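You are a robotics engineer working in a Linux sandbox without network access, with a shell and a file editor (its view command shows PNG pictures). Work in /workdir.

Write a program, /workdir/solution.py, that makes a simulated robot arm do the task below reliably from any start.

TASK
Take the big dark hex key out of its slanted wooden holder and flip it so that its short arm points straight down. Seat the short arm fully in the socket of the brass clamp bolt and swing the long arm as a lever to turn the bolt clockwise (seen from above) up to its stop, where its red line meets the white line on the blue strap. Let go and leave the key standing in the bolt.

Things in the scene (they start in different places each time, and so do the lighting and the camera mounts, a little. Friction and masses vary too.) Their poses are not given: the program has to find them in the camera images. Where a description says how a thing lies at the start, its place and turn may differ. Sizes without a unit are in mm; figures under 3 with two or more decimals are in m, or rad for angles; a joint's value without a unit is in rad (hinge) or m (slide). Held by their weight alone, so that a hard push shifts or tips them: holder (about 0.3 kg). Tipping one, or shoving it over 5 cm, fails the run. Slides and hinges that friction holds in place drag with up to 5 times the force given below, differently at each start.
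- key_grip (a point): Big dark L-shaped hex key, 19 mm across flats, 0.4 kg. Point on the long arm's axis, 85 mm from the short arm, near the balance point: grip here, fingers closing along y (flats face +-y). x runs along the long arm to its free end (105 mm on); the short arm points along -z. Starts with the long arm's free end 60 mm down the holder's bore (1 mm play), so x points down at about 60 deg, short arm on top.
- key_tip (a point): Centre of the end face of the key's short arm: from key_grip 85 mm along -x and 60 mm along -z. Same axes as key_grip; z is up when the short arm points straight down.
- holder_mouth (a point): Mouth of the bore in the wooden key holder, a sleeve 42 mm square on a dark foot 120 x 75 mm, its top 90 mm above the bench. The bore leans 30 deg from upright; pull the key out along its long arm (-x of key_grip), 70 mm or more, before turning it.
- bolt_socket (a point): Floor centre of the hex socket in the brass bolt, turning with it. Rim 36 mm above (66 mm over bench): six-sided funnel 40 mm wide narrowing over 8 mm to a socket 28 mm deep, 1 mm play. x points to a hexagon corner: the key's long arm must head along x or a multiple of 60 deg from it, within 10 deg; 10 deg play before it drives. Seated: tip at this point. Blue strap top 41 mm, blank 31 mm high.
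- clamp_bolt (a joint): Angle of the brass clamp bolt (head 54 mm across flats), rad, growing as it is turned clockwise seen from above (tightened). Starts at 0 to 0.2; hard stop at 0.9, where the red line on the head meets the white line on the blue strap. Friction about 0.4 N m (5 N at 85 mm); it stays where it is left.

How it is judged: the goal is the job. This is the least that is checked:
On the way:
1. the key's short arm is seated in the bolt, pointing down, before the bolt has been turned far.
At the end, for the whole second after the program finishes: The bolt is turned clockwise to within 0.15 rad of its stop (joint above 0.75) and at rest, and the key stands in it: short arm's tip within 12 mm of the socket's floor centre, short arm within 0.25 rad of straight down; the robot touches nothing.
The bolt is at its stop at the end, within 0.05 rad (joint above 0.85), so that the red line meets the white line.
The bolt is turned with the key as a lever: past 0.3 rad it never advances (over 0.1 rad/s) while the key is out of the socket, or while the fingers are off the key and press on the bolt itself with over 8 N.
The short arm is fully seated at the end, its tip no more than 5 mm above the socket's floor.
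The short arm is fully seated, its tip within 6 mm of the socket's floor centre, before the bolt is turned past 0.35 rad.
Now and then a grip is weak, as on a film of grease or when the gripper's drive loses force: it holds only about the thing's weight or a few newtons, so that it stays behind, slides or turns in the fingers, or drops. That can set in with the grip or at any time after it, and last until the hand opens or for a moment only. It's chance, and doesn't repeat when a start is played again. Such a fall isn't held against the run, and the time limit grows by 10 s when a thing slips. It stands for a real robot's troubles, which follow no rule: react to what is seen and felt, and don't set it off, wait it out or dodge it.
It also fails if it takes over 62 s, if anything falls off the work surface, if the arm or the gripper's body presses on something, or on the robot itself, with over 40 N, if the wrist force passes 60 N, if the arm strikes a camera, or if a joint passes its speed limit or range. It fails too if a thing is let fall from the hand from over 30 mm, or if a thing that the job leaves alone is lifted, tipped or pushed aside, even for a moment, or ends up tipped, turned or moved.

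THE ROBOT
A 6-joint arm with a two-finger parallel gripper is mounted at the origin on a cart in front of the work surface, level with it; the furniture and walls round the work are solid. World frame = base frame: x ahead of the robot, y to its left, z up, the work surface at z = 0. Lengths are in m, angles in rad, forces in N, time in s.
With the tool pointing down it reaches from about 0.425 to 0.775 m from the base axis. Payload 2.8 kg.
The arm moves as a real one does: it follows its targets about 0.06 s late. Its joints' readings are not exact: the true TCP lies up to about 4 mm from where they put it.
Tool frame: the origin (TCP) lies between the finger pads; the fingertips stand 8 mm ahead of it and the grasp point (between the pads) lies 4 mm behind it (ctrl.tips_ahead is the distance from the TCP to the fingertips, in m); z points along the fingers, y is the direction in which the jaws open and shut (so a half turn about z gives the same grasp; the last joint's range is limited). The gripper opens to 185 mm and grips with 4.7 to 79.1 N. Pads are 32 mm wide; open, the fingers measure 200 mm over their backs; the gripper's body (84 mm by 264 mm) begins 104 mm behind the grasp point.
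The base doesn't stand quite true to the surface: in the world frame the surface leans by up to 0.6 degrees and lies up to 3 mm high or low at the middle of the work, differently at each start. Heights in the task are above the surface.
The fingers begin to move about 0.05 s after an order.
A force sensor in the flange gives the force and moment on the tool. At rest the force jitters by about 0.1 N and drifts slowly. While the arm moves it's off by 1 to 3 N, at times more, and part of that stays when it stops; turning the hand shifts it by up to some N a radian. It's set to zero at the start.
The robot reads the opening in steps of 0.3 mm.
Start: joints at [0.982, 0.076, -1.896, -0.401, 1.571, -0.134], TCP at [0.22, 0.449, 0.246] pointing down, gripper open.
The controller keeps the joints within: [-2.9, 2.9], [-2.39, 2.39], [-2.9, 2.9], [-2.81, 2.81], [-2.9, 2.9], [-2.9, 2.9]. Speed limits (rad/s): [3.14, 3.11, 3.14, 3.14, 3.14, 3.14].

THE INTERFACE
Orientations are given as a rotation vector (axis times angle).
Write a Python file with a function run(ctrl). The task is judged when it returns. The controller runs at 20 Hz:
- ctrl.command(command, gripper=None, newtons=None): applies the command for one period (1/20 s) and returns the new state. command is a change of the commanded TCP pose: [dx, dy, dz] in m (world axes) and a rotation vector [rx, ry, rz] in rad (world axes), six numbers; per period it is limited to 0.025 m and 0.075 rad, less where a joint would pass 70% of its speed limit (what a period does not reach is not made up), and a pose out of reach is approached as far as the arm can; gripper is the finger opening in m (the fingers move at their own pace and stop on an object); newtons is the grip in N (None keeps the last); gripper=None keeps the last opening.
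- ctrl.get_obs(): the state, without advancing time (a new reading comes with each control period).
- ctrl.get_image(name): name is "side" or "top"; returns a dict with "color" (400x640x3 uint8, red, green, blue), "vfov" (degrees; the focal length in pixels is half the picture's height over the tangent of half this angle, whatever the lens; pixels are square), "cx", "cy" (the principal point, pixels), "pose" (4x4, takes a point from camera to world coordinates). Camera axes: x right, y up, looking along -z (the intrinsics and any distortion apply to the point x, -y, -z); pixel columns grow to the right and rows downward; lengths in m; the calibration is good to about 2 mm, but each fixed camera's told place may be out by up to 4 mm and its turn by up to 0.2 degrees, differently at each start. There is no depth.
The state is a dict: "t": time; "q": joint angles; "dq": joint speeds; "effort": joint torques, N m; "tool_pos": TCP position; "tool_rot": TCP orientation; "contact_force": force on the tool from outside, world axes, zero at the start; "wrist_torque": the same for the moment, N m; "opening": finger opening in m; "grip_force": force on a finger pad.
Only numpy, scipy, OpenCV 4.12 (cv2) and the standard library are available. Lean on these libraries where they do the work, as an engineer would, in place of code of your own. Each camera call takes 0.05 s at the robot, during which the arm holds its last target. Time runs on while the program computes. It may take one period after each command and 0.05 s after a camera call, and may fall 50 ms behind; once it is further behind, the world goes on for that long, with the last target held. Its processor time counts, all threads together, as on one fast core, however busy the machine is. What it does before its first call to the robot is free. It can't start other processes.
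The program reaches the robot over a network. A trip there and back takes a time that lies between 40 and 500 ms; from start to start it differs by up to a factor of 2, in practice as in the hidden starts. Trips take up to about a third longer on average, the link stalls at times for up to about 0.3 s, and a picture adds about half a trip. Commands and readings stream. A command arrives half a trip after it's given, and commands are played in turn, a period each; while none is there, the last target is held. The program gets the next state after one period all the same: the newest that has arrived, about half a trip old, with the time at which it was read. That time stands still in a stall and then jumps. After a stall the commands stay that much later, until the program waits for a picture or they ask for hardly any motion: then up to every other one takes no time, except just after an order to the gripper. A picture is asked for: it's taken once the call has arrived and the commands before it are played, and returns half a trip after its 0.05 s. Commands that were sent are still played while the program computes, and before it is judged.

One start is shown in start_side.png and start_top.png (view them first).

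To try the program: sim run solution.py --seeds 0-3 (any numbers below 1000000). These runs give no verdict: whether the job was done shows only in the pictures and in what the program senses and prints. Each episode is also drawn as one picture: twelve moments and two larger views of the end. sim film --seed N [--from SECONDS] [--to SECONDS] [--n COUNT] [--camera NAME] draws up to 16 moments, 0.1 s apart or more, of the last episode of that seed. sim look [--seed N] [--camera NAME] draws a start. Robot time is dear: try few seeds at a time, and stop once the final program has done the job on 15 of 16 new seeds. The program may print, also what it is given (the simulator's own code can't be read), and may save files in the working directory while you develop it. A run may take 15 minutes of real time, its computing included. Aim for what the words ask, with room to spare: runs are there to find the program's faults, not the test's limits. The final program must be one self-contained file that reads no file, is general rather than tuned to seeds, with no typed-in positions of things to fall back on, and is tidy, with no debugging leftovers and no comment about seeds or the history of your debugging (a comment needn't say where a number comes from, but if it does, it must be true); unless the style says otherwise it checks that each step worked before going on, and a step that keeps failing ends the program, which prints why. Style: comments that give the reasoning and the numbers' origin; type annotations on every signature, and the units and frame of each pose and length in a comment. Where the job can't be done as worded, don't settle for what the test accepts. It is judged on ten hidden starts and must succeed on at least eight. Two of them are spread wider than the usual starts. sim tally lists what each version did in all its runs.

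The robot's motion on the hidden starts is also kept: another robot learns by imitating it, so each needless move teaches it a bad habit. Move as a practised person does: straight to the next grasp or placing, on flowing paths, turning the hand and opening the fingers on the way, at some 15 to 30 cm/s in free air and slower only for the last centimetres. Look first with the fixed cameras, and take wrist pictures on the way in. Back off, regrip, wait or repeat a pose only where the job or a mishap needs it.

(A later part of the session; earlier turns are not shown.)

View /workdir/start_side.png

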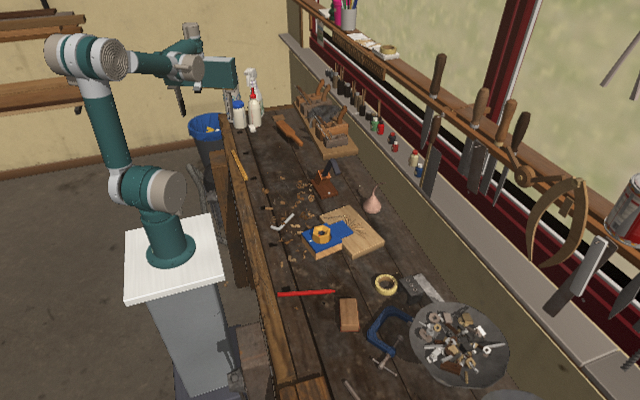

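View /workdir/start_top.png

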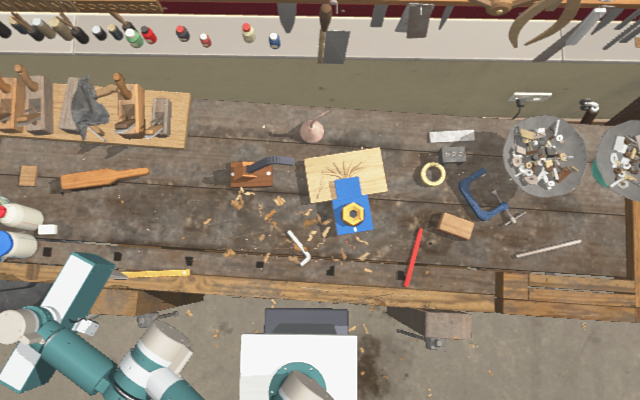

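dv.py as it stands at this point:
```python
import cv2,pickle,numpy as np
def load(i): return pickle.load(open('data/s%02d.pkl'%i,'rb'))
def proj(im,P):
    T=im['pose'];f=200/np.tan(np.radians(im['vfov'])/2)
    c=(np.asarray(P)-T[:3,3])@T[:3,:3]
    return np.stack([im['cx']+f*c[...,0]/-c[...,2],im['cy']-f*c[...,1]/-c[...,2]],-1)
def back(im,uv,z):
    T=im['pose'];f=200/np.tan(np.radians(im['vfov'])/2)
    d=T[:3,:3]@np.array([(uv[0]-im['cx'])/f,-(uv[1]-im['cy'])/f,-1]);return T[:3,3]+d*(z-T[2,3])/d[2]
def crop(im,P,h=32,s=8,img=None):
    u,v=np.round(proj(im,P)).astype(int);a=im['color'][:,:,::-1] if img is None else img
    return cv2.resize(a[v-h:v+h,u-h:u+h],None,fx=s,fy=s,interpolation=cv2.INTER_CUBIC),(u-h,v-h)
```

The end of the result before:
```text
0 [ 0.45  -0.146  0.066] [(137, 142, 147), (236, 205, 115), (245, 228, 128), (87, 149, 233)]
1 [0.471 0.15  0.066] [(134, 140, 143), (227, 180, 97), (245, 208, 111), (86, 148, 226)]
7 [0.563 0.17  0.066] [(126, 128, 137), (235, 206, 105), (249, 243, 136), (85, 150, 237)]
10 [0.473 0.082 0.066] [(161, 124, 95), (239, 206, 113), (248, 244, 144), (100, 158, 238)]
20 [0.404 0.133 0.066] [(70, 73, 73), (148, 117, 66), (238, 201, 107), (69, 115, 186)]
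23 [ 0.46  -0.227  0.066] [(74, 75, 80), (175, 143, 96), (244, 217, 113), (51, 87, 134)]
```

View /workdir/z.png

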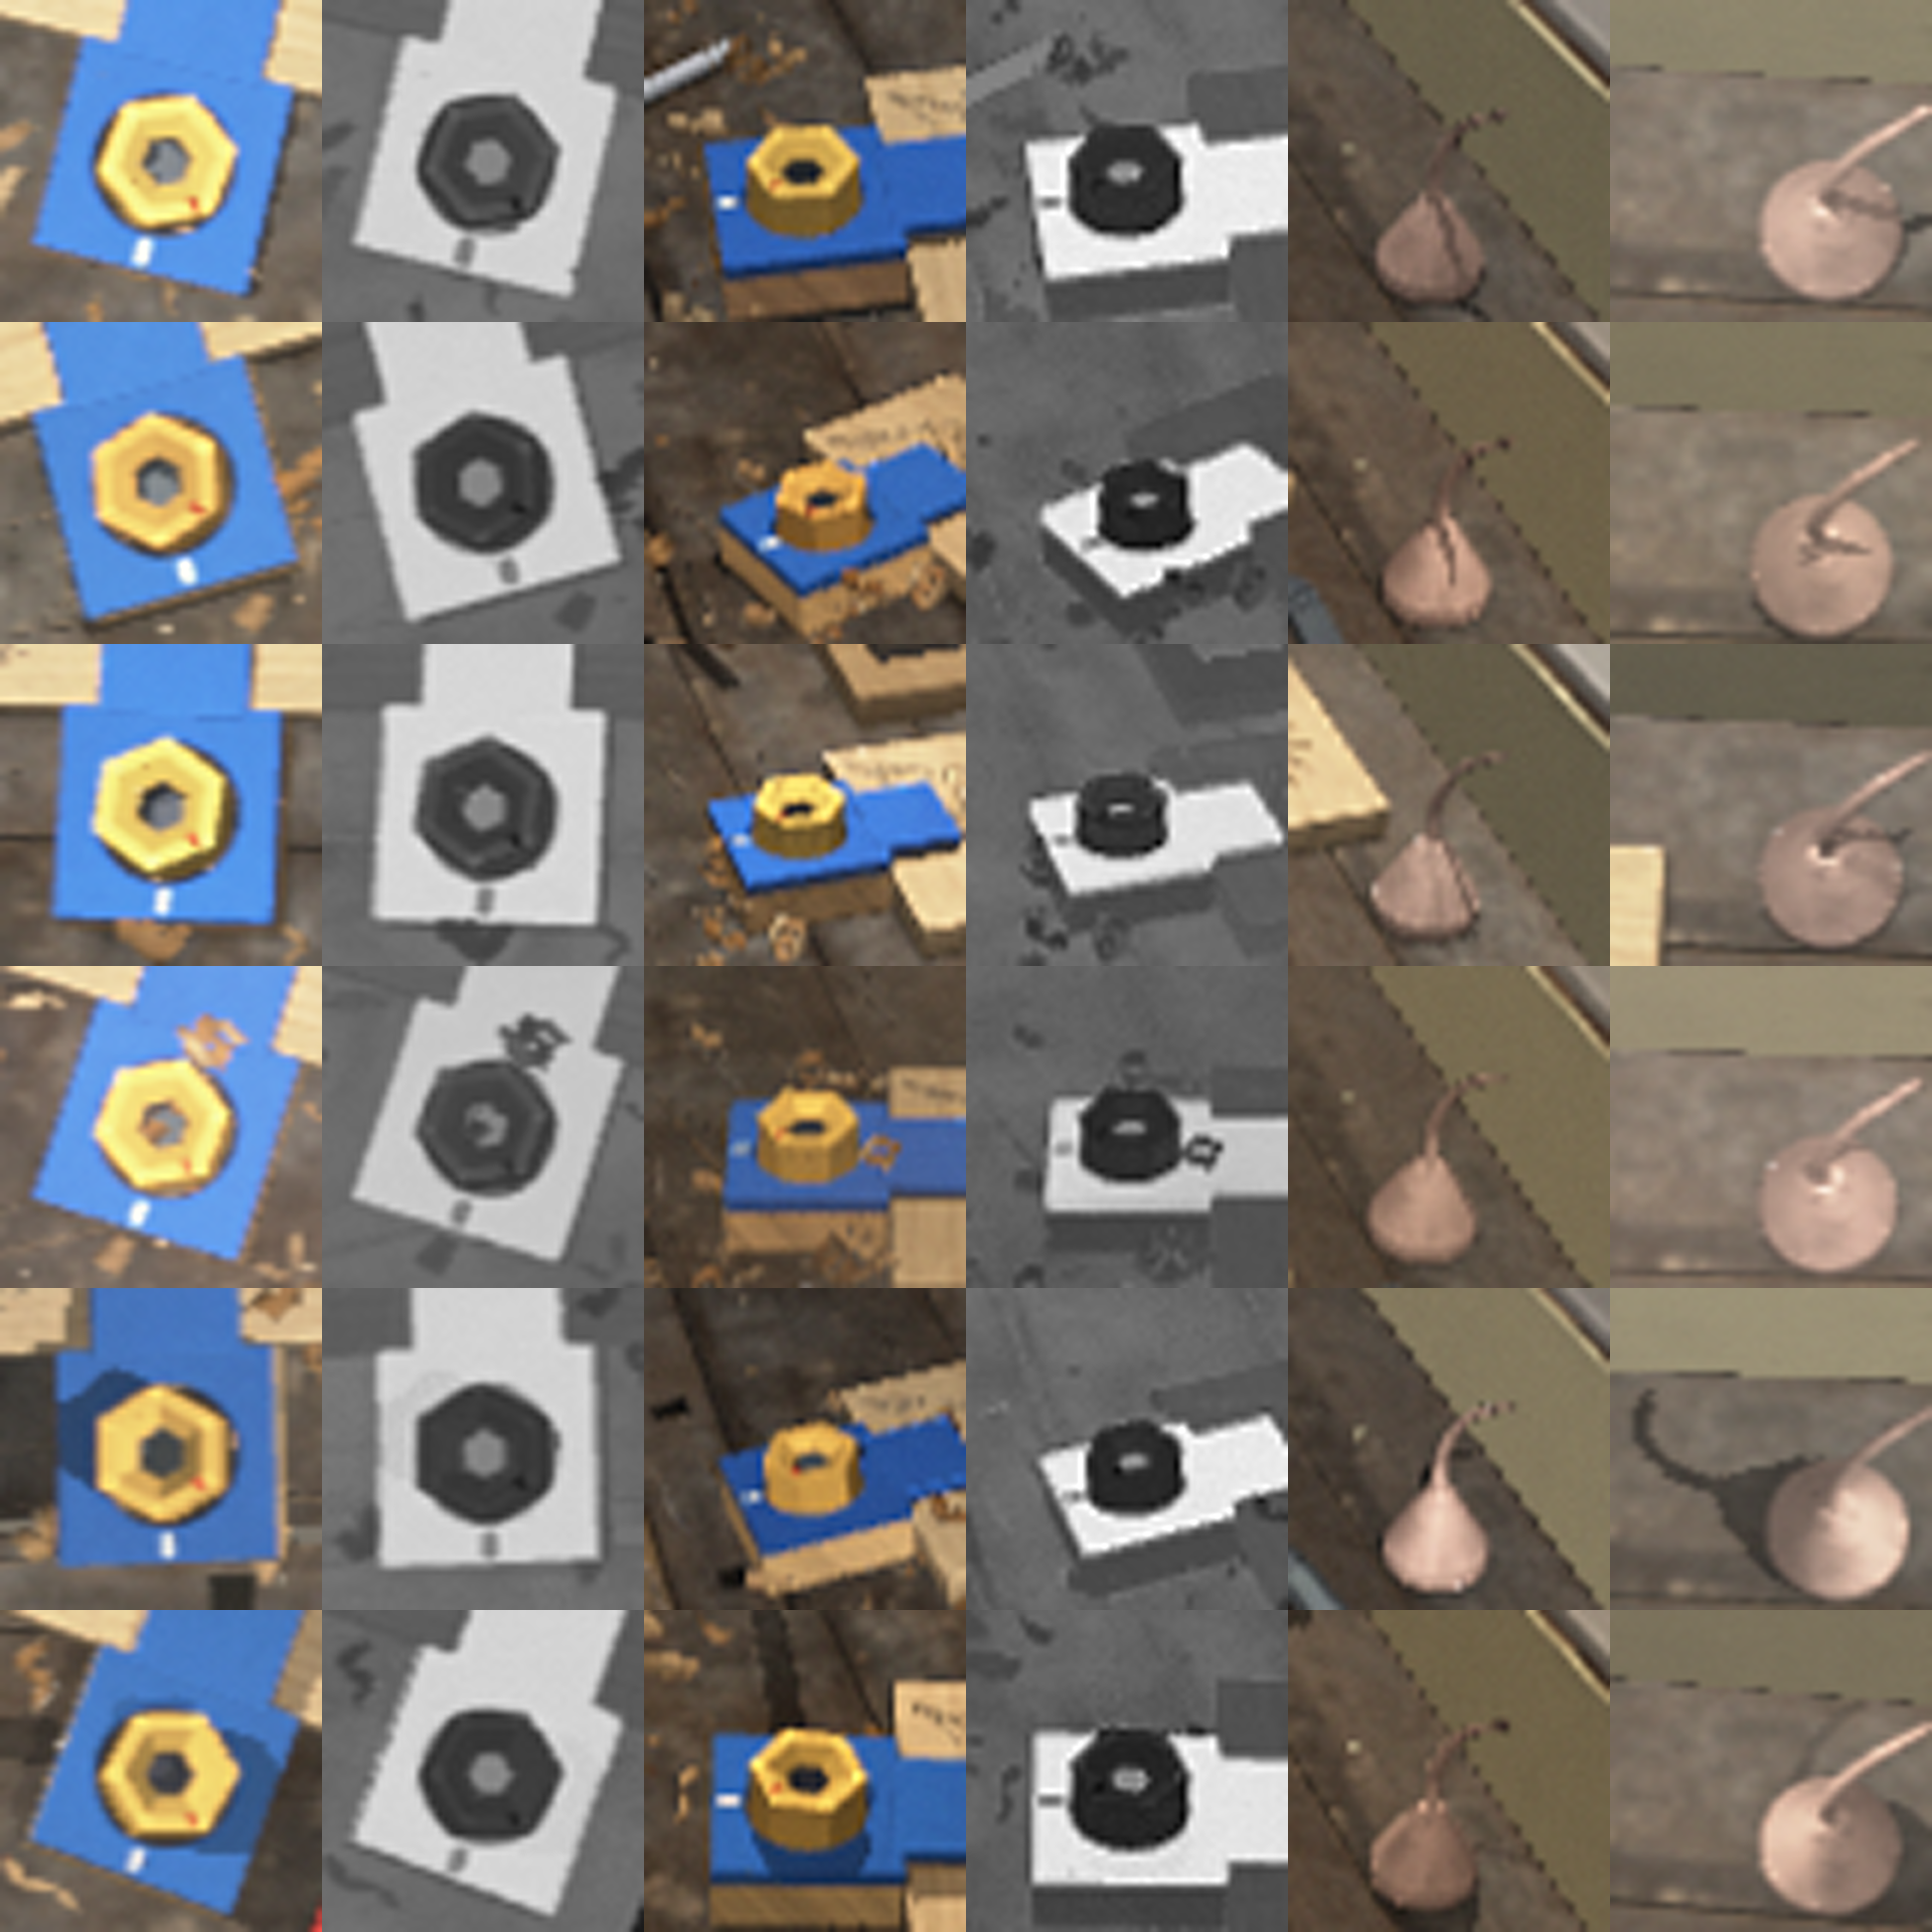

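```bash
cd /workdir; cat > vis.py <<'E'
from __future__ import annotations
from typing import Any, Callable, NamedTuple
import cv2, numpy as np
from scipy.ndimage import map_coordinates
from scipy.optimize import least_squares
from scipy.spatial.transform import Rotation
Array=np.ndarray
class View:
    def __init__(self, shot):
        self.rgb=shot['color'].astype(np.float32)
        self.rot=shot['pose'][:3,:3]; self.pos=shot['pose'][:3,3].copy()
        self.focal=self.rgb.shape[0]/2/np.tan(np.radians(shot['vfov'])/2)
        self.centre=np.array([shot['cx'],shot['cy']])
        self.blue=np.log((self.rgb[...,2]+8)/(self.rgb[...,0]+8))
    def project(self,p):
        c=(p-self.pos)@self.rot
        return self.centre+self.focal*c[...,:2]*[1,-1]/-c[...,2:]
    def lift(self,uv,z):
        x,y=(np.asarray(uv)-self.centre)/self.focal
        d=self.rot@[x,-y,-1]
        return self.pos+d*(z-self.pos[2])/d[2]
def sample(img,uv): return map_coordinates(img,[uv[...,1],uv[...,0]],order=1,mode='nearest')
def place(T,p): return p@T[:3,:3].T+T[:3,3]
def pose(p,R):
    T=np.eye(4);T[:3,:3]=R.as_matrix();T[:3,3]=p;return T
def yawed(p,yaw,pitch=0.): return pose(p,Rotation.from_euler('ZY',[yaw,pitch]))
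def outline(view,parts,T,hide=()):
    hulls=[];pts=[];nrm=[];own=[]
    for k,part in enumerate(parts):
        uv=view.project(place(T,part)).astype(np.float32)
        idx=cv2.convexHull(uv,returnPoints=False)[:,0]
        a=uv[idx];e=np.roll(a,-1,0)-a;L=np.linalg.norm(e,axis=1)+1e-6
        n=np.c_[e[:,1],-e[:,0]]/L[:,None]
        hulls.append((a,n))
        for i,j,l,m in zip(idx,np.roll(idx,-1),L,n):
            c=int(l/1.5)
            if c:
                s=(np.arange(c)[:,None]+.5)/c
                pts.append(part[i]*(1-s)+part[j]*s);nrm.append(np.tile(m,(c,1)));own+=[k]*c
    pts=np.vstack(pts);nrm=np.vstack(nrm)
    out=view.project(place(T,pts))+nrm*1.0
    keep=np.ones(len(pts),bool)
    for a,n in hulls: keep&=((out@n.T)-(a*n).sum(1)).max(1)>0
    return pts[keep],nrm[keep]
def edges(view,img,pts,nrm,T,reach):
    s=np.arange(-reach-1,reach+1.01,.25)
    uv=view.project(place(T,pts))
    prof=sample(img,uv[:,None]+s[:,None]*nrm[:,None])
    drop=prof[:,:-8]-prof[:,8:]; mid=s[4:-4]
    best=drop.max(1,keepdims=True)
    peak=mid[np.argmax(drop*(1-.3*(mid/reach)**2),1)]
    w=np.clip(drop-.5*best,0,None)*(abs(mid-peak[:,None])<=1.25)+1e-9
    return uv+nrm*((w@mid)/w.sum(1))[:,None],best[:,0]
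def fit(targets,make,x0,reaches=(4,2.5,2)):
    x=np.array(x0,float)
    for reach in reaches:
        obs=[];tot=0
        for view,img,parts in targets:
            p,n=outline(view,parts,make(x));uv,st=edges(view,img,p,n,make(x),reach)
            g=st>.3;tot+=len(p);obs.append((view,p[g],n[g],uv[g]))
        def res(x):
            T=make(x)
            return np.concatenate([((v.project(place(T,p))-uv)*n).sum(1) for v,p,n,uv in obs])
        r=least_squares(res,x,loss='cauchy',f_scale=reach/5,x_scale='jac',max_nfev=8);x=r.x
    return x,(abs(r.fun)<.7).sum()/tot,r.fun
def hexagon(af):
    a=np.arange(6)*np.pi/3;return af/np.sqrt(3)*np.c_[np.cos(a),np.sin(a)]
def key_parts(end=.105,bend=.016,af=.019,tip=.060):
    h=hexagon(af)
    def ring(x,z,a): return np.c_[x-h[:,0]*np.sin(a),h[:,1],z+h[:,0]*np.cos(a)]
    rings=[ring(end,0,0)]+[ring(-.085+bend*(1-np.sin(a)),-bend*(1-np.cos(a)),a) for a in np.linspace(0,np.pi/2,4)]+[ring(-.085,-tip,np.pi/2)]
    return [np.vstack(r) for r in zip(rings,rings[1:])]
def box(x0,x1,w,z0,z1): return np.array([[x,y,z] for x in(x0,x1) for y in(-w/2,w/2) for z in(z0,z1)])
E
cat > c1.py <<'E'
from vis import *; from dv import load,crop
import time,pickle
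np.set_printoptions(precision=3,suppress=True,linewidth=200)
def draw(im,view,items,P,h=36,s=5):
    a,o=crop(im,P,h,s)
    for parts,T in items:
        for uv in view.project(place(T,outline(view,parts,T)[0])): cv2.circle(a,tuple(np.round((uv-o+.5)*s-.5).astype(int).tolist()),1,(0,255,0),-1)
    return a
tiles=[];R={}
for i in range(24):
    d=load(i);top,side=View(d['top']),View(d['side']);t=time.time()
    for v in(top,side):
        c=v.project(np.array([[x,y,0] for x in np.linspace(.35,.75,30) for y in np.linspace(-.3,.3,30)]))
        v.bench=np.median(sample(v.blue,c)); v.key=np.clip(1-abs(v.blue-v.bench-.4)/.35,0,1)
    m=cv2.morphologyEx((top.key>.6).astype('uint8'),cv2.MORPH_OPEN,np.ones((3,3)))
    n,lab,st,cen=cv2.connectedComponentsWithStats(m);best=[]
    mk=lambda x:yawed([x[0],x[1],.129],x[2],np.pi/3)
    K=key_parts(.045)
    for k in range(1,n):
        P=top.lift(cen[k],.16)
        if 150<st[k,4]<900 and .3<P[0]<.8 and abs(P[1])<.45:
            for yaw in np.radians([65,90,115]):
                x,q,_=fit([(top,top.key,K)],mk,[P[0]+.04*np.cos(yaw),P[1]+.04*np.sin(yaw),yaw],(8,5,3,2));best.append((q,x,k))
    q,x,k=max(best,key=lambda b:b[0])
    xs,qs,_=fit([(side,side.key,K)],mk,x)
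    ax=place(mk(x),np.array([[-.085,0,z] for z in np.linspace(-.05,-.02,9)]))
    print(i,x,'%.2f'%q,(xs-x)*[1e3,1e3,57.3],'%.2f'%qs,'bench %.2f %.2f key %.2f %.2f'%(top.bench,side.bench,np.median(sample(top.blue,top.project(ax))),np.median(sample(side.blue,side.project(place(mk(xs),np.array([[-.085,0,z] for z in np.linspace(-.05,-.02,9)])))))),st[k,4],len(best),'%.2f'%(time.time()-t))
    R[i]=(x,xs)
    P=place(mk(x),np.array([-.04,0,-.02]))
    tiles+=[draw(d['top'],top,[(K,mk(x))],P,30,5),draw(d['side'],side,[(K,mk(xs))],P,30,5)]
pickle.dump(R,open('keys.pkl','wb'))
cv2.imwrite('z.png',cv2.vconcat([cv2.hconcat(tiles[i:i+6]) for i in range(0,36,6)]))
E
python3 c1.py
```

View /workdir/z.png

```text
Traceback (most recent call last):
  File "/workdir/c1.py", line 24, in <module>
    q,x,k=max(best,key=lambda b:b[0])
          ~~~^^^^^^^^^^^^^^^^^^^^^^^^
ValueError: max() iterable argument is empty
```

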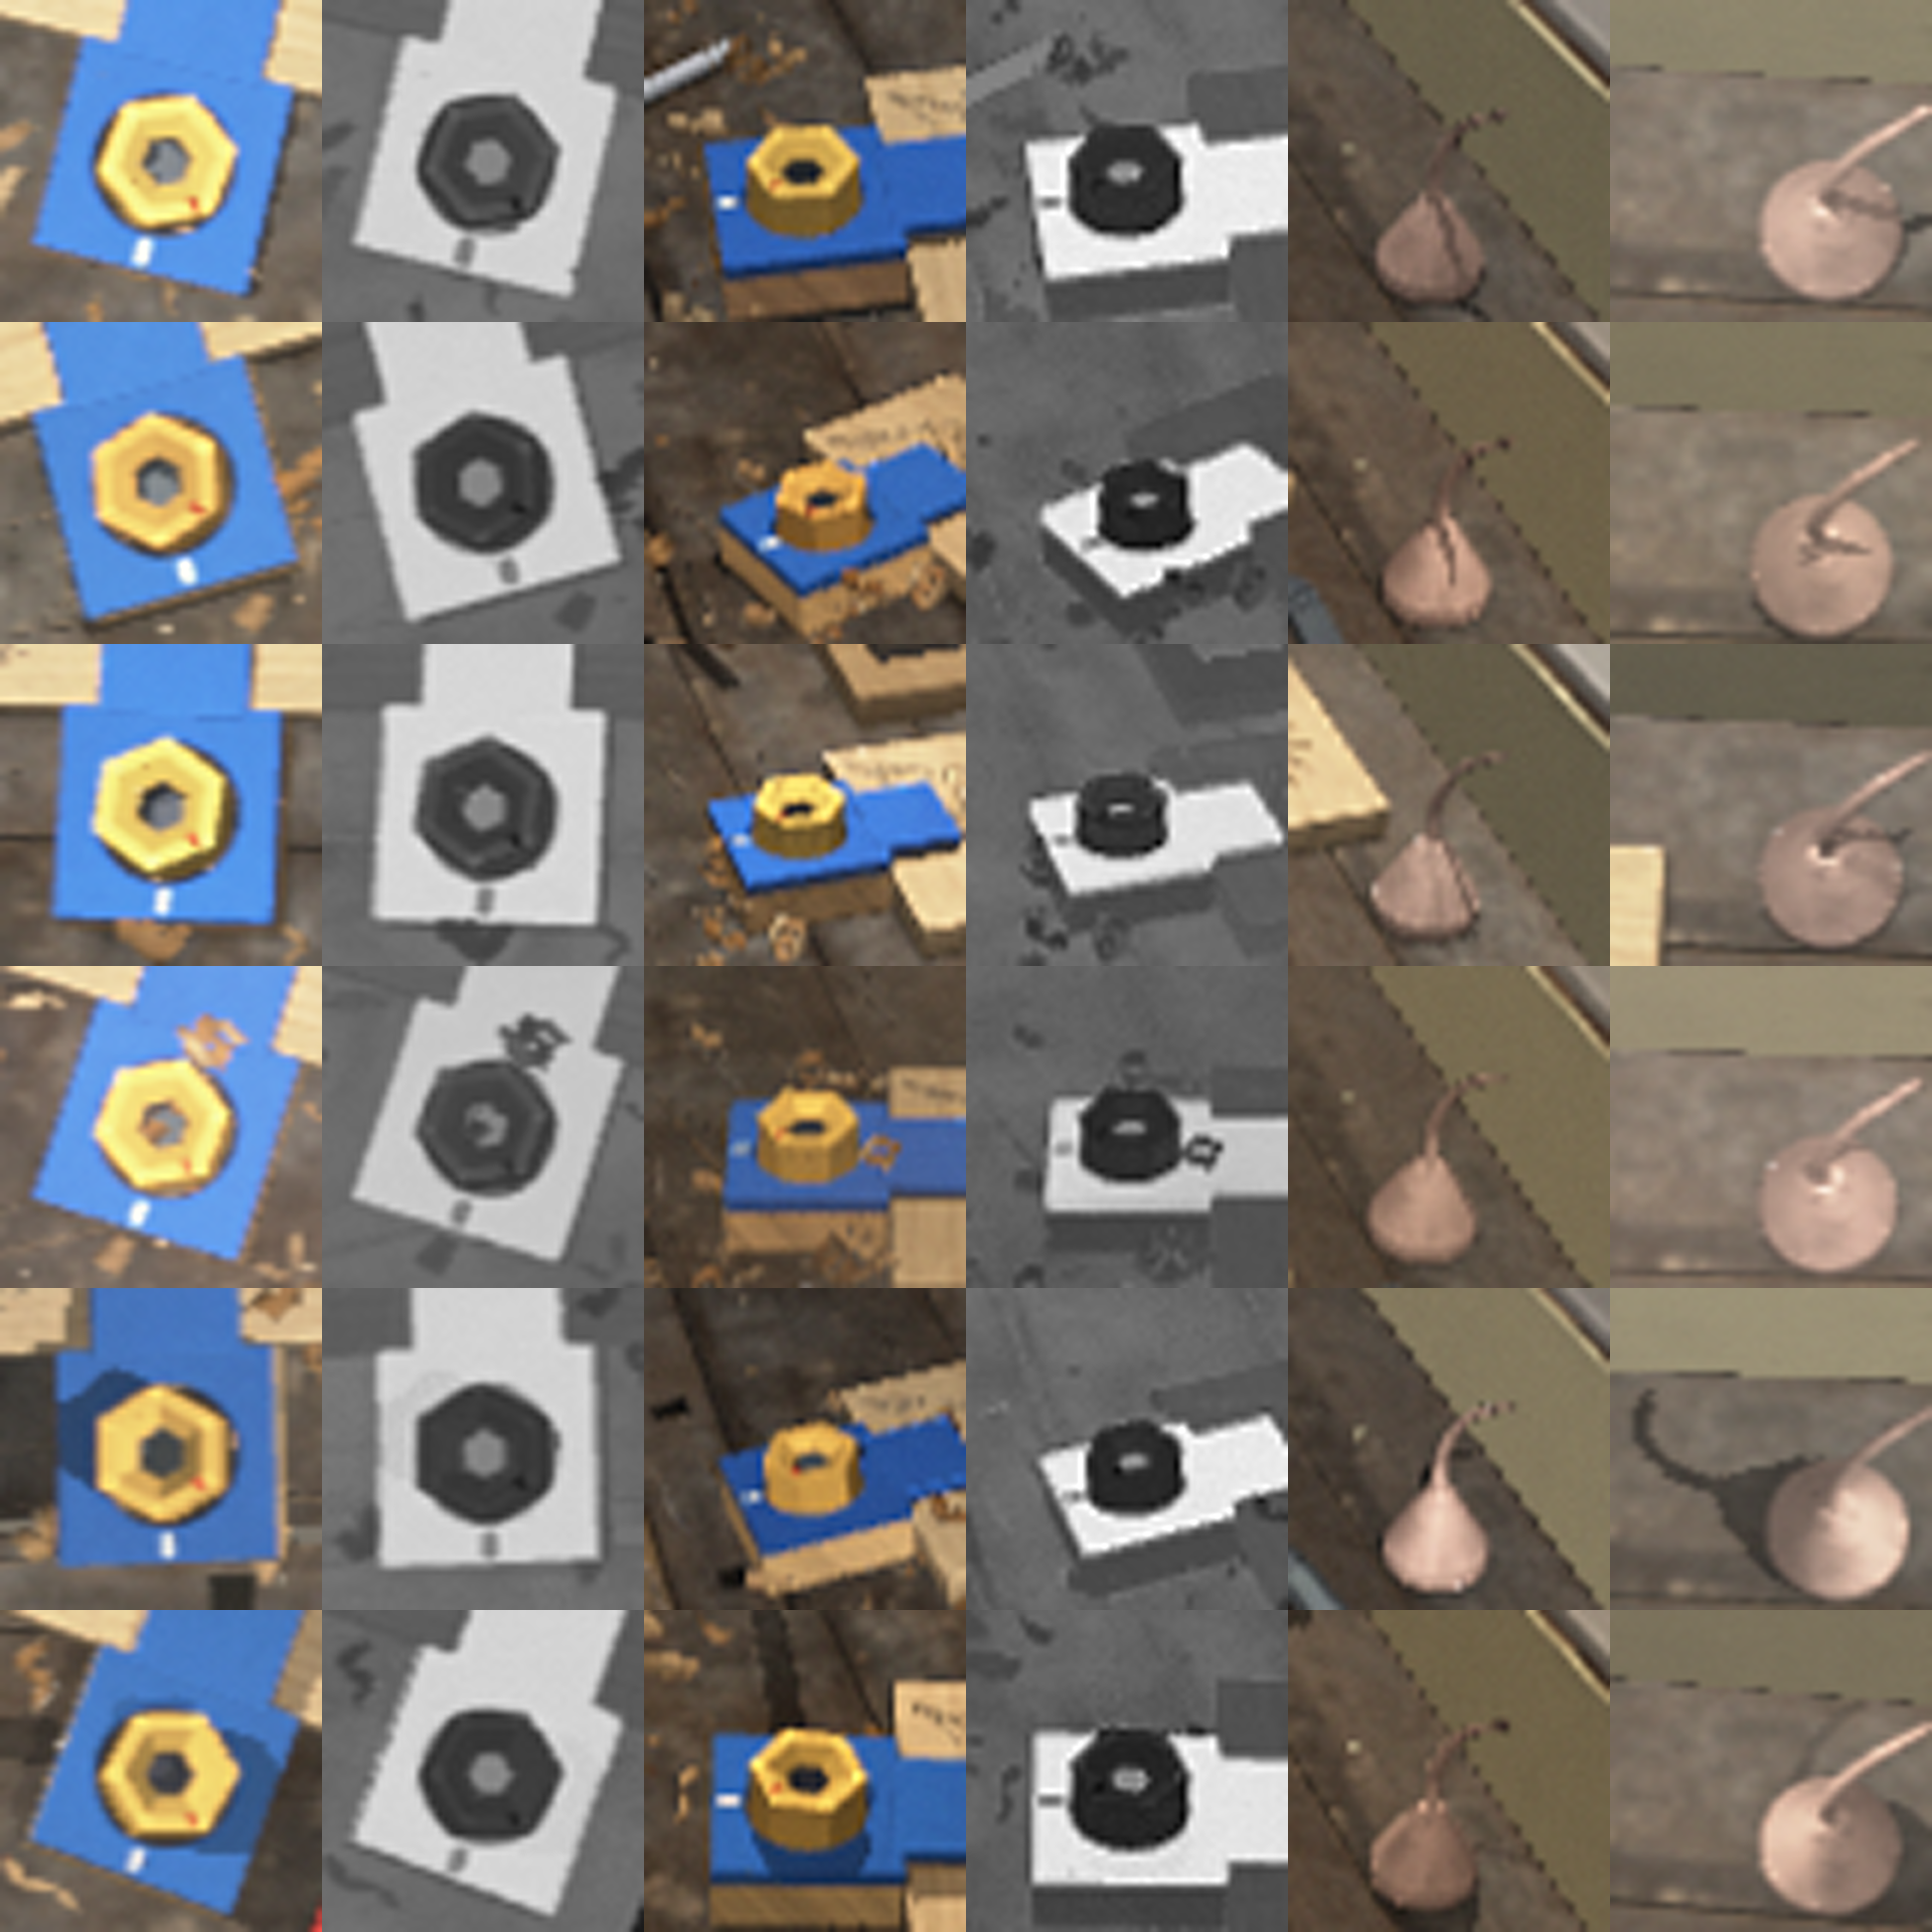

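```bash
cd /workdir; python3 - <<'E'
from vis import *; from dv import load
for i in (0,1,5,20):
    top=View(load(i)['top'])
    c=top.project(np.array([[x,y,0] for x in np.linspace(.35,.75,30) for y in np.linspace(-.3,.3,30)]))
    b=np.median(sample(top.blue,c));k=np.clip(1-abs(top.blue-b-.4)/.35,0,1)
    m=cv2.morphologyEx((k>.6).astype('uint8'),cv2.MORPH_OPEN,np.ones((3,3)))
    n,lab,st,cen=cv2.connectedComponentsWithStats(m)
    print(b,[(int(st[j,4]),top.lift(cen[j],.16).round(2).tolist(),round(float(np.median(top.blue[lab==j])),2)) for j in range(1,n) if st[j,4]>40])
E
```

```text
-0.21777135 [(46, [0.96, 0.76, 0.16], 0.09), (81, [0.54, 0.17, 0.16], 0.06), (41, [0.53, 0.21, 0.16], 0.05), (58, [0.5, 0.23, 0.16], 0.06), (452, [0.2, 0.05, 0.16], 0.05), (49, [0.23, -0.03, 0.16], 0.05), (131, [0.23, -0.08, 0.16], 0.05), (55, [0.21, -0.08, 0.16], 0.05), (96, [0.2, -0.11, 0.16], 0.05), (75, [0.19, -0.05, 0.16], 0.06)]
-0.25565666 [(63, [0.94, 0.5, 0.16], 0.06), (362, [0.54, -0.17, 0.16], 0.06), (2260, [0.21, -0.02, 0.16], 0.05)]
-0.25539 [(45, [0.98, 0.71, 0.16], 0.02), (51, [0.96, 0.75, 0.16], 0.08), (42, [0.96, 0.55, 0.16], 0.02), (58, [0.94, 0.49, 0.16], 0.06), (80, [0.72, 0.52, 0.16], 0.03), (108, [0.66, -0.82, 0.16], 0.02), (47, [0.62, -0.81, 0.16], 0.02), (335, [0.39, -0.26, 0.16], 0.04), (804, [0.26, 0.7, 0.16], 0.03), (138, [0.27, 0.63, 0.16], 0.03), (1957, [0.2, -0.03, 0.16], 0.03), (61, [0.2, 0.58, 0.16], 0.05), (208, [0.19, 0.53, 0.16], 0.01), (205, [0.11, 0.03, 0.16], 0.01)]
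-0.209371 [(46, [0.95, 0.75, 0.16], 0.1), (106, [0.58, -0.78, 0.16], 0.18), (347, [0.54, -0.45, 0.16], 0.26), (155, [0.34, 0.49, 0.16], 0.29), (589, [0.19, -0.02, 0.16], 0.06), (121, [0.18, 0.55, 0.16], 0.3), (486, [0.05, 0.03, 0.16], 0.29), (73, [0.06, -0.07, 0.16], 0.31), (129, [0.05, 0.43, 0.16], 0.29)]
```

```bash
cd /workdir; sed -i 's/v.key=np.clip(1-abs(v.blue-v.bench-.4)\/.35,0,1)/v.key=np.interp(v.blue-v.bench,[0,.28,.5,.8],[0,1,1,0])/' c1.py; python3 c1.py
```

```text
0 [0.51  0.232 1.964] 0.84 [-12.224 -17.571   1.6  ] 0.88 bench -0.22 -0.28 key 0.07 0.07 365 6 0.16
1 [ 0.536 -0.135  1.738] 0.93 [ -0.344 -25.576  -0.311] 0.89 bench -0.26 -0.36 key 0.06 0.06 418 6 0.18
2 [ 0.512 -0.171  1.689] 0.90 [ -5.961 -14.759  -0.562] 0.87 bench -0.24 -0.29 key 0.07 0.13 390 6 0.16
3 [ 0.494 -0.232  1.684] 0.88 [ -4.273 -19.702  -1.23 ] 0.89 bench -0.21 -0.30 key 0.07 0.06 410 6 0.14
4 [0.569 0.17  1.544] 0.85 [ -4.334 -19.518   0.145] 0.85 bench -0.23 -0.33 key 0.05 0.02 347 12 0.19
5 [ 0.396 -0.23   1.284] 0.83 [ -4.331 -20.15   -0.097] 1.00 bench -0.26 -0.38 key 0.03 0.01 383 9 0.21
6 [0.542 0.216 1.711] 0.75 [ -1.069 -10.577   0.436] 0.82 bench -0.21 -0.28 key 0.03 0.09 305 6 0.10
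7 [ 0.415 -0.201  1.468] 0.85 [ -6.929 -18.324  -1.539] 0.73 bench -0.23 -0.29 key 0.07 0.09 397 9 0.15
8 [0.497 0.163 1.716] 0.82 [ -2.836 -26.917  -0.008] 0.85 bench -0.28 -0.40 key 0.01 -0.06 354 9 0.19
9 [ 0.432 -0.303  1.427] 0.79 [-11.823 -16.363  -0.089] 0.87 bench -0.24 -0.32 key 0.08 0.05 413 12 0.20
10 [ 0.574 -0.22   1.646] 0.87 [ -6.228 -13.375  -0.001] 0.91 bench -0.23 -0.36 key 0.04 -0.03 389 6 0.12
11 [ 0.414 -0.112  1.562] 0.96 [  2.648 -17.036  -0.256] 0.89 bench -0.21 -0.30 key 0.06 0.00 400 9 0.14
12 [ 0.515 -0.275  1.354] 0.73 [ -5.37  -16.568  -0.372] 0.91 bench -0.22 -0.29 key 0.08 0.09 372 9 0.19
13 [0.457 0.14  1.499] 0.73 [ -6.471 -17.335  -0.346] 0.81 bench -0.22 -0.29 key 0.05 0.10 330 9 0.14
14 [ 0.454 -0.13   1.676] 0.84 [ -3.382 -24.673  -1.034] 0.86 bench -0.24 -0.33 key 0.04 0.01 403 6 0.11
15 [0.519 0.097 1.702] 0.79 [ -7.598 -26.932   0.346] 0.87 bench -0.25 -0.32 key 0.01 0.07 334 6 0.11
16 [ 0.577 -0.084  2.034] 0.83 [  0.256 -12.429  -2.425] 0.77 bench -0.24 -0.35 key 0.05 0.03 376 9 0.14
17 [ 0.449 -0.205  1.543] 0.86 [ -2.921 -24.786  -1.079] 0.87 bench -0.28 -0.40 key -0.02 -0.01 398 6 0.10
18 [ 0.429 -0.144  1.743] 0.92 [ -6.634 -16.576   0.517] 0.84 bench -0.23 -0.32 key 0.06 0.05 398 6 0.12
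19 [ 0.512 -0.174  1.712] 0.79 [ -4.105 -21.037  -1.784] 0.81 bench -0.22 -0.30 key 0.05 0.05 379 6 0.10
20 [ 0.515 -0.144  2.025] 0.88 [ -1.862 -14.762  -2.007] 0.83 bench -0.21 -0.28 key 0.04 0.05 373 6 0.17
21 [0.502 0.121 1.242] 0.82 [-14.72  -27.716   1.651] 0.87 bench -0.22 -0.29 key 0.05 0.10 304 12 0.21
22 [ 0.492 -0.105  1.7  ] 0.92 [ -6.817 -19.635   0.379] 0.77 bench -0.24 -0.35 key 0.07 0.02 377 9 0.16
23 [0.549 0.122 1.42 ] 0.88 [ -8.898 -14.611   0.692] 0.88 bench -0.24 -0.37 key 0.04 0.00 349 3 0.07
```

```bash
cd /workdir; cat > c2.py <<'E'
from vis import *; from dv import load,crop
import pickle
from scipy.optimize import minimize
np.set_printoptions(precision=3,suppress=True,linewidth=200)
R=pickle.load(open('keys.pkl','rb'))
V=[]
for i in range(24):
    d=load(i);vs=View(d['top']),View(d['side'])
    for v in vs:
        c=v.project(np.array([[x,y,0] for x in np.linspace(.35,.75,30) for y in np.linspace(-.3,.3,30)]))
        v.bench=np.median(sample(v.blue,c)); v.key=np.interp(v.blue-v.bench,[0,.28,.5,.8],[0,1,1,0])
    V.append(vs)
def ev(z,pitch,end,bend,af,tip=.06):
    K=key_parts(end,bend,af,tip);mk=lambda x:yawed([x[0],x[1],z],x[2],np.radians(pitch));c=np.zeros(2);D=[]
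    for i,(t,s) in enumerate(V):
        x,q,r=fit([(t,t.key,K)],mk,R[i][0]);xs,qs,rs=fit([(s,s.key,K)],mk,x,(6,4,2.5,2))
        c+=[np.minimum(r**2,1).mean(),np.minimum(rs**2,1).mean()];D.append((xs-x)*[1e3,1e3,57.3])
    print(z,pitch,end,bend,af,tip,np.sqrt(c/24),np.mean(D,0),np.std(D,0))
for p in (56,57,58,59,60,61): ev(.117,p,.045,.016,.019)
for b in (.008,.012,.02,.024): ev(.117,58.5,.045,b,.019)
for e in (.041,.043,.047): ev(.117,58.5,e,.016,.019)
for a in (.018,.02): ev(.117,58.5,.045,.016,a)
E
python3 c2.py
cat > c3.py <<'E'
from vis import *; from dv import load,crop
np.set_printoptions(precision=3,suppress=True,linewidth=200)
tiles=[]
for i in range(24):
    d=load(i);top=View(d['top'])
    m=(top.blue>.55).astype('uint8');n,lab,st,cen=cv2.connectedComponentsWithStats(m)
    k=max([k for k in range(1,n) if .3<top.lift(cen[k],.04)[0]<.8 and abs(top.lift(cen[k],.04)[1])<.35],key=lambda k:st[k,4])
    pts=np.array([top.lift(p,.041)[:2] for p in np.argwhere(lab==k)[:,::-1]])
    c=pts.mean(0);u=np.linalg.svd(pts-c,full_matrices=False)[2][0];u*=np.sign(u[0]);v=np.array([-u[1],u[0]])
    g=np.mgrid[-.1:.1:.0005,-.06:.06:.0005].transpose(1,2,0);W=c+g[...,:1]*u+g[...,1:]*v
    uv=top.project(np.dstack([W,np.full(W.shape[:2],.041)])).astype('f4')
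    tiles.append(cv2.remap(d['top']['color'][...,::-1].copy(),uv[...,0],uv[...,1],cv2.INTER_CUBIC))
    a=(pts-c)@u;b=(pts-c)@v
    print(i,st[k,4],c,np.degrees(np.arctan2(u[1],u[0])).round(1),np.array([a.min(),a.max(),b.min(),b.max()]))
cv2.imwrite('z.png',cv2.vconcat([cv2.hconcat(tiles[i:i+6]) for i in (0,6)]))
E
python3 c3.py
```

View /workdir/z.png

```text
0.117 56 0.045 0.016 0.019 0.06 [0.435 0.436] [ 0.447  0.973 -0.525] [3.876 4.726 0.764]
0.117 57 0.045 0.016 0.019 0.06 [0.42  0.391] [-0.242 -0.274 -0.283] [3.796 4.852 0.766]
0.117 58 0.045 0.016 0.019 0.06 [0.423 0.371] [-0.669 -1.381 -0.194] [3.821 4.897 0.737]
0.117 59 0.045 0.016 0.019 0.06 [0.437 0.392] [-1.197 -2.645 -0.052] [3.84  4.883 0.82 ]
0.117 60 0.045 0.016 0.019 0.06 [0.453 0.434] [-1.896 -3.782  0.225] [3.846 4.933 0.896]
0.117 61 0.045 0.016 0.019 0.06 [0.46  0.468] [-2.76  -5.046  0.601] [3.846 4.937 0.991]
0.117 58.5 0.045 0.008 0.019 0.06 [0.437 0.442] [-1.619 -3.999  0.065] [3.927 5.037 0.733]
0.117 58.5 0.045 0.012 0.019 0.06 [0.434 0.394] [-1.163 -2.975 -0.088] [3.859 4.76  0.716]
0.117 58.5 0.045 0.02 0.019 0.06 [0.427 0.389] [-0.465 -1.155 -0.326] [3.749 4.987 0.754]
0.117 58.5 0.045 0.024 0.019 0.06 [0.428 0.415] [ 0.153 -0.12  -0.661] [3.884 5.056 0.974]
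0.117 58.5 0.041 0.016 0.019 0.06 [0.451 0.376] [-1.423 -2.594  0.223] [3.66  4.938 0.678]
0.117 58.5 0.043 0.016 0.019 0.06 [0.44  0.374] [-1.109 -2.336  0.008] [3.757 4.934 0.696]
0.117 58.5 0.047 0.016 0.019 0.06 [0.423 0.381] [-0.678 -1.551 -0.296] [3.916 4.837 0.878]
0.117 58.5 0.045 0.016 0.018 0.06 [0.386 0.364] [-1.185 -1.357  0.245] [3.606 5.05  0.549]
0.117 58.5 0.045 0.016 0.02 0.06 [0.52  0.428] [-0.319 -2.615 -0.89 ] [4.056 4.802 1.171]
0 1298 [ 0.478 -0.153] -13.8 [-0.078  0.076 -0.05   0.051]
1 1276 [0.5  0.16] 14.3 [-0.077  0.076 -0.05   0.05 ]
2 1182 [0.578 0.176] -0.7 [-0.078  0.076 -0.05   0.05 ]
3 1199 [0.505 0.062] -11.1 [-0.077  0.077 -0.05   0.051]
4 1306 [ 0.491 -0.195] -16.9 [-0.077  0.077 -0.051  0.051]
5 1217 [0.508 0.117] -2.6 [-0.077  0.077 -0.05   0.051]
6 1218 [ 0.464 -0.241] -12.2 [-0.078  0.076 -0.05   0.05 ]
7 1300 [0.59 0.17] -1.4 [-0.078  0.077 -0.05   0.052]
8 1172 [ 0.607 -0.214] -1.0 [-0.076  0.076 -0.05   0.05 ]
9 1223 [0.505 0.202] 14.8 [-0.077  0.077 -0.05   0.051]
10 1128 [0.502 0.075] -18.8 [-0.077  0.077 -0.05   0.051]
11 1296 [0.425 0.216] 10.5 [-0.078  0.076 -0.05   0.052]
12 1185 [0.6   0.191] -3.0 [-0.077  0.077 -0.05   0.052]
13 1199 [ 0.453 -0.077] 5.5 [-0.077  0.077 -0.049  0.052]
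14 1270 [0.478 0.156] 10.6 [-0.078  0.076 -0.05   0.051]
15 1266 [ 0.472 -0.119] -11.3 [-0.077  0.076 -0.05   0.05 ]
16 1221 [0.551 0.165] -9.3 [-0.077  0.077 -0.05   0.052]
17 1230 [0.489 0.191] 1.0 [-0.078  0.075 -0.048  0.05 ]
18 1183 [0.519 0.198] 0.7 [-0.079  0.076 -0.049  0.053]
19 1224 [0.413 0.212] -1.7 [-0.078  0.076 -0.049  0.052]
20 1247 [0.433 0.137] 2.0 [-0.079  0.076 -0.049  0.05 ]
21 1258 [ 0.441 -0.114] -11.8 [-0.078  0.077 -0.05   0.051]
22 1220 [0.509 0.128] -1.7 [-0.077  0.076 -0.049  0.051]
23 1215 [ 0.487 -0.24 ] -18.9 [-0.078  0.077 -0.051  0.05 ]
```

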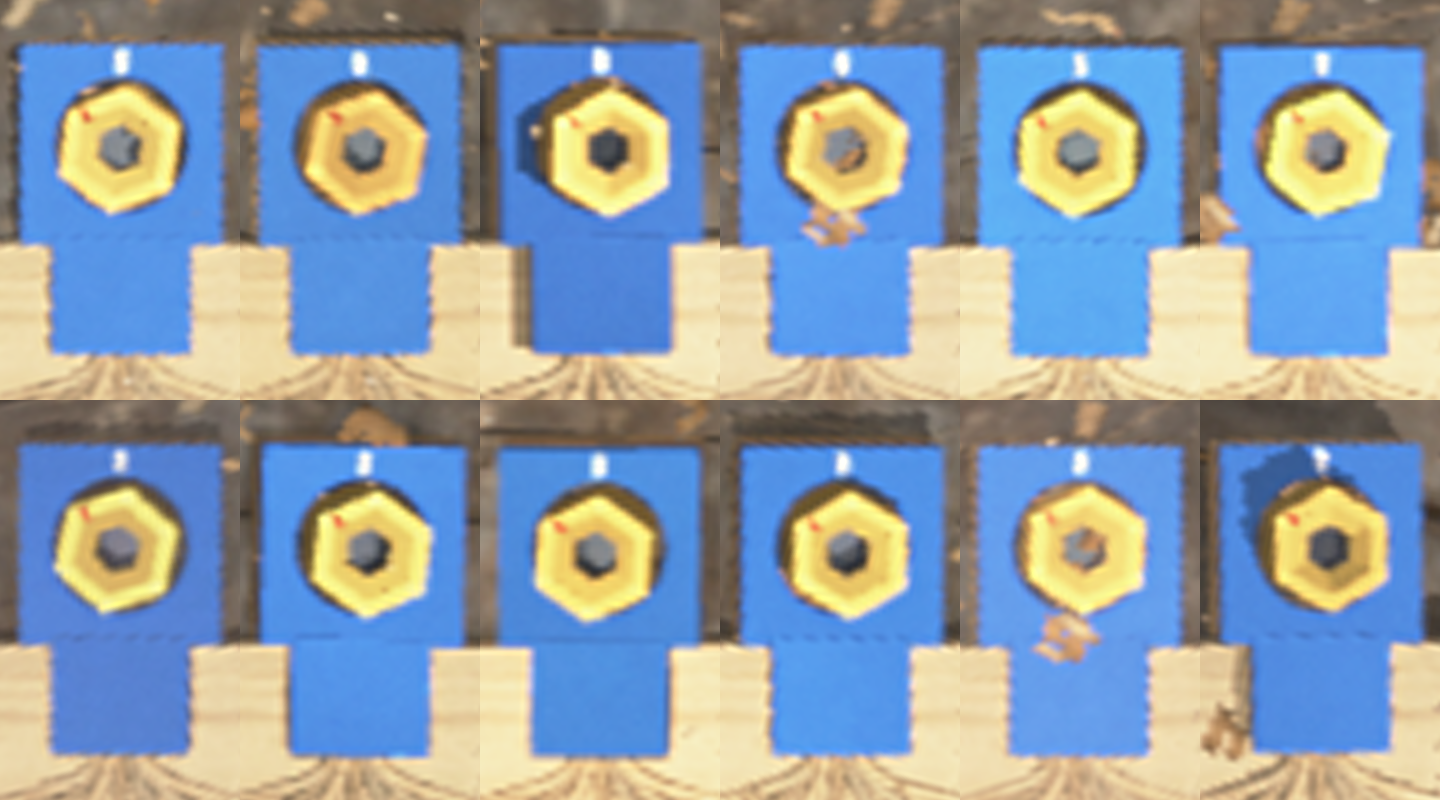

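```bash
cd /workdir; cat >> vis.py <<'E'
STRAP=[box(-.05,.05,.1,.031,.041),box(.05,.105,.07,.031,.041)]
HEAD=[np.c_[hexagon(.054),np.full(6,.066)]]
def prep(v):
    c=v.project(np.array([[x,y,0] for x in np.linspace(.35,.75,30) for y in np.linspace(-.3,.3,30)]))
    v.bench=np.median(sample(v.blue,c)); v.key=np.interp(v.blue-v.bench,[0,.28,.5,.8],[0,1,1,0])
    v.strap=np.interp(v.blue-v.bench,[0,1.0],[0,1]);return v
flat=lambda x:yawed([x[0],x[1],0],x[2])
def clamp(top,side):
    m=(top.strap>.75).astype('uint8');n,lab,st,cen=cv2.connectedComponentsWithStats(m)
    k=max([k for k in range(1,n) if .3<top.lift(cen[k],.04)[0]<.8 and abs(top.lift(cen[k],.04)[1])<.35],key=lambda k:st[k,4])
    pts=np.array([top.lift(p,.041)[:2] for p in np.argwhere(lab==k)[:,::-1]])
    c=pts.mean(0);u=np.linalg.svd(pts-c,full_matrices=False)[2][0];u*=np.sign(u[0])
    x,q,_=fit([(top,top.strap,STRAP)],flat,[*(c-.027*u),np.arctan2(u[1],u[0])])
    xs,qs,_=fit([(side,side.strap,STRAP)],flat,x,(6,4,2.5,2))
    h,qh,_=fit([(top,top.rgb[...,0]/160,HEAD)],flat,x-[0,0,.1],(2,1.5,1.5,1.5))
    return x,q,xs,qs,h,qh
def findkey(top):
    m=cv2.morphologyEx((top.key>.7).astype('uint8'),cv2.MORPH_OPEN,np.ones((3,3)))
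    n,lab,st,cen=cv2.connectedComponentsWithStats(m);best=[]
    mk=lambda x:yawed([x[0],x[1],.116],x[2],np.radians(58));K=key_parts(.046,.016,.018)
    for k in range(1,n):
        P=top.lift(cen[k],.15)
        if 150<st[k,4]<900 and .3<P[0]<.8 and abs(P[1])<.45:
            for yaw in np.radians([65,90,115]):
                x,q,_=fit([(top,top.key,K)],mk,[P[0]+.04*np.cos(yaw),P[1]+.04*np.sin(yaw),yaw],(8,5,3,2));best.append((q,x))
    return max(best,key=lambda b:b[0])[1],mk,K
E
python3 - <<'E'
from vis import *; from dv import load
np.set_printoptions(precision=2,suppress=True,linewidth=200);A=[]
for i in range(24):
    d=load(i);t,s=prep(View(d['top'])),prep(View(d['side']));x,q,xs,qs,h,qh=clamp(t,s)
    k,mk,K=findkey(t);ks=fit([(s,s.key,K)],mk,k,(6,4,2.5,2))[0]
    S=[1e3,1e3,57.3];A.append(np.r_[(xs-x)*S,(h-x)*S,(ks-k)*S]);print(i,x*S,np.array([q,qs,qh]),A[-1])
print(np.mean(A,0),np.std(A,0))
E
cat > exp1.py <<'E'
exec(open('/workdir/vis.py').read())
import pickle
FLIP=np.diag([1.,-1,-1,1]); FLIP[2,3]=-.008
def H(v): return pose(v[:3],Rotation.from_euler('ZYX',v[3:]))
def run(ctrl):
    log=[];pics=[]
    def look():
        d={n:ctrl.get_image(n) for n in('top','side')};d['obs']=ctrl.get_obs();pics.append(d);return prep(View(d['top'])),prep(View(d['side']))
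    t,s=look();x,q,xs,qs,h,qh=clamp(t,s);k,mk,K=findkey(t)
    o=ctrl.get_obs();T=pose(o['tool_pos'],Rotation.from_rotvec(o['tool_rot']));h0=T@np.linalg.inv(FLIP)
    st={'v':np.r_[h0[:3,3],Rotation.from_matrix(h0[:3,:3]).as_euler('ZYX')],'T':T}
    def step(v,tag,**kw):
        T=H(v)@FLIP;P=st['T']
        o=ctrl.command(np.r_[T[:3,3]-P[:3,3],Rotation.from_matrix(T[:3,:3]@P[:3,:3].T).as_rotvec()],**kw);st['T']=T;st['v']=v;log.append((tag,T,o));return o
    def move(tag,*wps,**kw):
        v=st['v'];path=[v]*8
        for w,sp in wps:
            n=int(np.ceil(max(np.linalg.norm(w[:3]-v[:3])/sp,np.linalg.norm(w[3:]-v[3:])/(sp*4))*20))
            path+=list(np.linspace(v,w,n+1)[1:]);v=w
        path=np.array(path+[v]*8);ker=np.hanning(11)[1:-1];ker/=ker.sum()
        for v in np.array([np.convolve(c,ker,'valid') for c in path.T]).T: step(v,tag,**kw)
    def hold(n,tag,**kw):
        for _ in range(n): o=step(st['v'],tag,**kw)
        return o
    try:
        KT=mk(k);g=lambda p:np.r_[place(KT,np.array(p)),k[2],np.radians(58),0]
        move('app',(g([-.008,0,.07]),.25),(g([-.008,0,0]),.1),gripper=.06)
        hold(6,'pre');hold(20,'close',gripper=0,newtons=70)
        hd=h[2]+np.radians(120)
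        b=lambda z,a=hd:np.array([h[0]+.077*np.cos(a),h[1]+.077*np.sin(a),z,a,0,0])
        move('pull',(g([-.09,0,0]),.1),(b(.175),.25),(b(.14),.1));hold(6,'hover');look()
        hold(6,'hover');f0=ctrl.get_obs()['contact_force']
        while st['v'][2]>.08:
            o=step(st['v']-[0,0,.0006,0,0,0],'ins')
            if np.linalg.norm(o['contact_force']-f0)>10:break
        hold(10,'in');look();z=st['v'][2]
        if z<.1:
            for a in np.arange(0,1.2,.01):
                o=step(b(z+.001,hd-a),'turn')
                if np.linalg.norm(o['contact_force']-f0)>35:break
            hold(10,'end');look();hold(15,'open',gripper=.05);move('up',(st['v']+[0,0,.06,0,0,0],.15));hold(5,'up');look()
    finally: pickle.dump((log,pics),open('/workdir/exp_%.5f.pkl'%t.pos[0],'wb'))
E
sim run exp1.py --seeds 0-1; ls . pics
```

```text
0 [ 451.37 -146.03  -13.98] [0.84 0.86 0.52] [-4.6   3.74  0.19 -0.75  1.73 -7.38 -4.77  5.28 -0.06]
1 [473.25 153.47  14.61] [0.99 0.86 0.76] [ 5.18 -7.4  -1.35  0.91 -1.95 -9.43  4.78 -8.38 -0.1 ]
2 [550.03 176.82  -0.15] [1.   0.87 0.57] [-1.16 10.36 -0.11 -0.52  1.24 -0.74 -1.44  4.14 -0.24]
3 [478.62  68.6  -11.23] [1.   0.87 0.64] [ 0.76 -2.85  0.08 -0.61  0.8  -8.84  0.33 -1.97 -0.59]
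4 [ 465.43 -187.46  -16.99] [0.95 0.87 0.69] [ 4.33  1.95  0.19  0.81 -0.82 -2.59  2.76  2.6  -0.56]
5 [481.38 118.95  -3.08] [0.97 0.79 0.74] [ -0.04   6.26   0.42   0.68   0.23 -11.26  -0.54  -0.97   0.29]
6 [ 436.89 -235.65  -12.3 ] [1.   0.82 0.88] [  3.45   9.4   -0.31   0.5    1.18 -10.61   4.9   10.6    0.15]
7 [563.41 173.08  -2.58] [1.   0.87 0.76] [-3.14  6.57 -0.12  0.08  0.53 -5.56 -2.53  2.24 -0.51]
8 [ 580.94 -213.83   -0.84] [1.   0.78 0.76] [ 2.3  -3.84 -0.15  0.75 -1.21 -4.14  1.88 -6.2   0.02]
9 [478.73 196.82  14.61] [1.   0.83 0.69] [-10.66   3.16  -0.17  -0.19   0.65  -1.75  -7.58   2.64   0.27]
10 [476.5   84.29 -18.93] [1.   0.87 0.55] [-0.85  9.09 -0.08  1.13  0.5  -3.01 -0.92  4.89  0.59]
11 [397.16 211.85  10.91] [0.95 0.88 1.  ] [ 5.85  4.1   0.22  0.15 -0.16 -1.52  6.75  2.51  0.41]
12 [573.49 194.17  -3.11] [0.98 0.84 0.57] [-6.21  0.39  0.37  0.21  1.21 -1.95 -1.06  1.78  0.11]
13 [424.99 -78.04   6.44] [0.97 0.85 0.55] [-3.55  3.81 -0.68  0.26 -1.56 -4.88 -2.08  6.09  0.52]
14 [450.19 151.88  10.24] [1.   0.86 0.55] [-1.08 -7.81 -0.14 -0.28  1.16 -0.95  0.03 -6.18 -0.36]
15 [ 444.76 -113.26  -11.07] [1.   0.9  0.76] [-1.88 -4.96 -0.14  0.58 -1.43 -9.27 -1.64 -5.13 -0.33]
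16 [524.19 171.23  -9.42] [1.   0.86 0.81] [ 2.77  3.17  0.03  0.89  1.03 -5.73  2.82  4.31  0.06]
17 [460.55 193.57  -0.13] [0.95 0.84 0.67] [ 0.01 -3.25 -0.19  0.2   0.53 -7.58  0.33 -5.47  0.37]
18 [491.03 200.86  -0.98] [0.97 0.87 0.71] [-1.38  7.84  0.03  0.32  0.59 -5.87 -1.84  2.14  0.41]
19 [384.73 215.08  -2.36] [0.92 0.86 0.62] [-1.61 -2.32 -0.06  0.31  0.45 -7.48 -0.07 -5.62 -0.6 ]
20 [404.14 136.77   0.92] [1.   0.89 0.69] [ 1.74 -1.57 -0.16  0.45  0.41 -1.03  2.26  2.83 -0.85]
21 [ 413.63 -108.27  -11.68] [0.9  0.88 0.67] [-8.32 -3.54 -0.89  0.86 -1.02 -3.14 -9.58 -6.91  1.5 ]
22 [481.61 130.34  -1.96] [1.   0.75 0.57] [-1.61  3.6  -0.1   0.86  1.33 -5.23 -1.69  0.58  0.81]
23 [ 461.53 -231.78  -19.09] [0.99 0.9  0.67] [-2.28  7.58  0.19  0.1  -0.36 -8.49 -3.14  7.39  1.01]
[-0.92  1.81 -0.12  0.32  0.21 -5.35 -0.5   0.55  0.1 ] [3.94 5.31 0.38 0.5  1.02 3.22 3.63 5.05 0.55]
seed 0: ran (12.07 s, 0.09 s of it while the program computed)
  peaks (forces smoothed over 0.04 s; joint_speed as a share of its limit): {'wrist_N': 17.74, 'joint_speed': 0.32}
seed 1: ran (24.47 s, 0.08 s of it while the program computed)
  peaks (forces smoothed over 0.04 s; joint_speed as a share of its limit): {'wrist_N': 39.16, 'joint_speed': 0.57}
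seed 0 drawn, picture: /workdir/pics/film_28_0.png
seed 1 drawn, picture: /workdir/pics/film_28_1.png
2 run
.:
c1.py
c2.py
c3.py
data
dv.py
exp1.py
exp_0.33402.pkl
exp_0.34774.pkl
grab.py
keys.pkl
log
pics
side.png
start_side.png
start_top.png
top.png
vis.py
z.png

pics:
film_28_0.png
film_28_1.png
```

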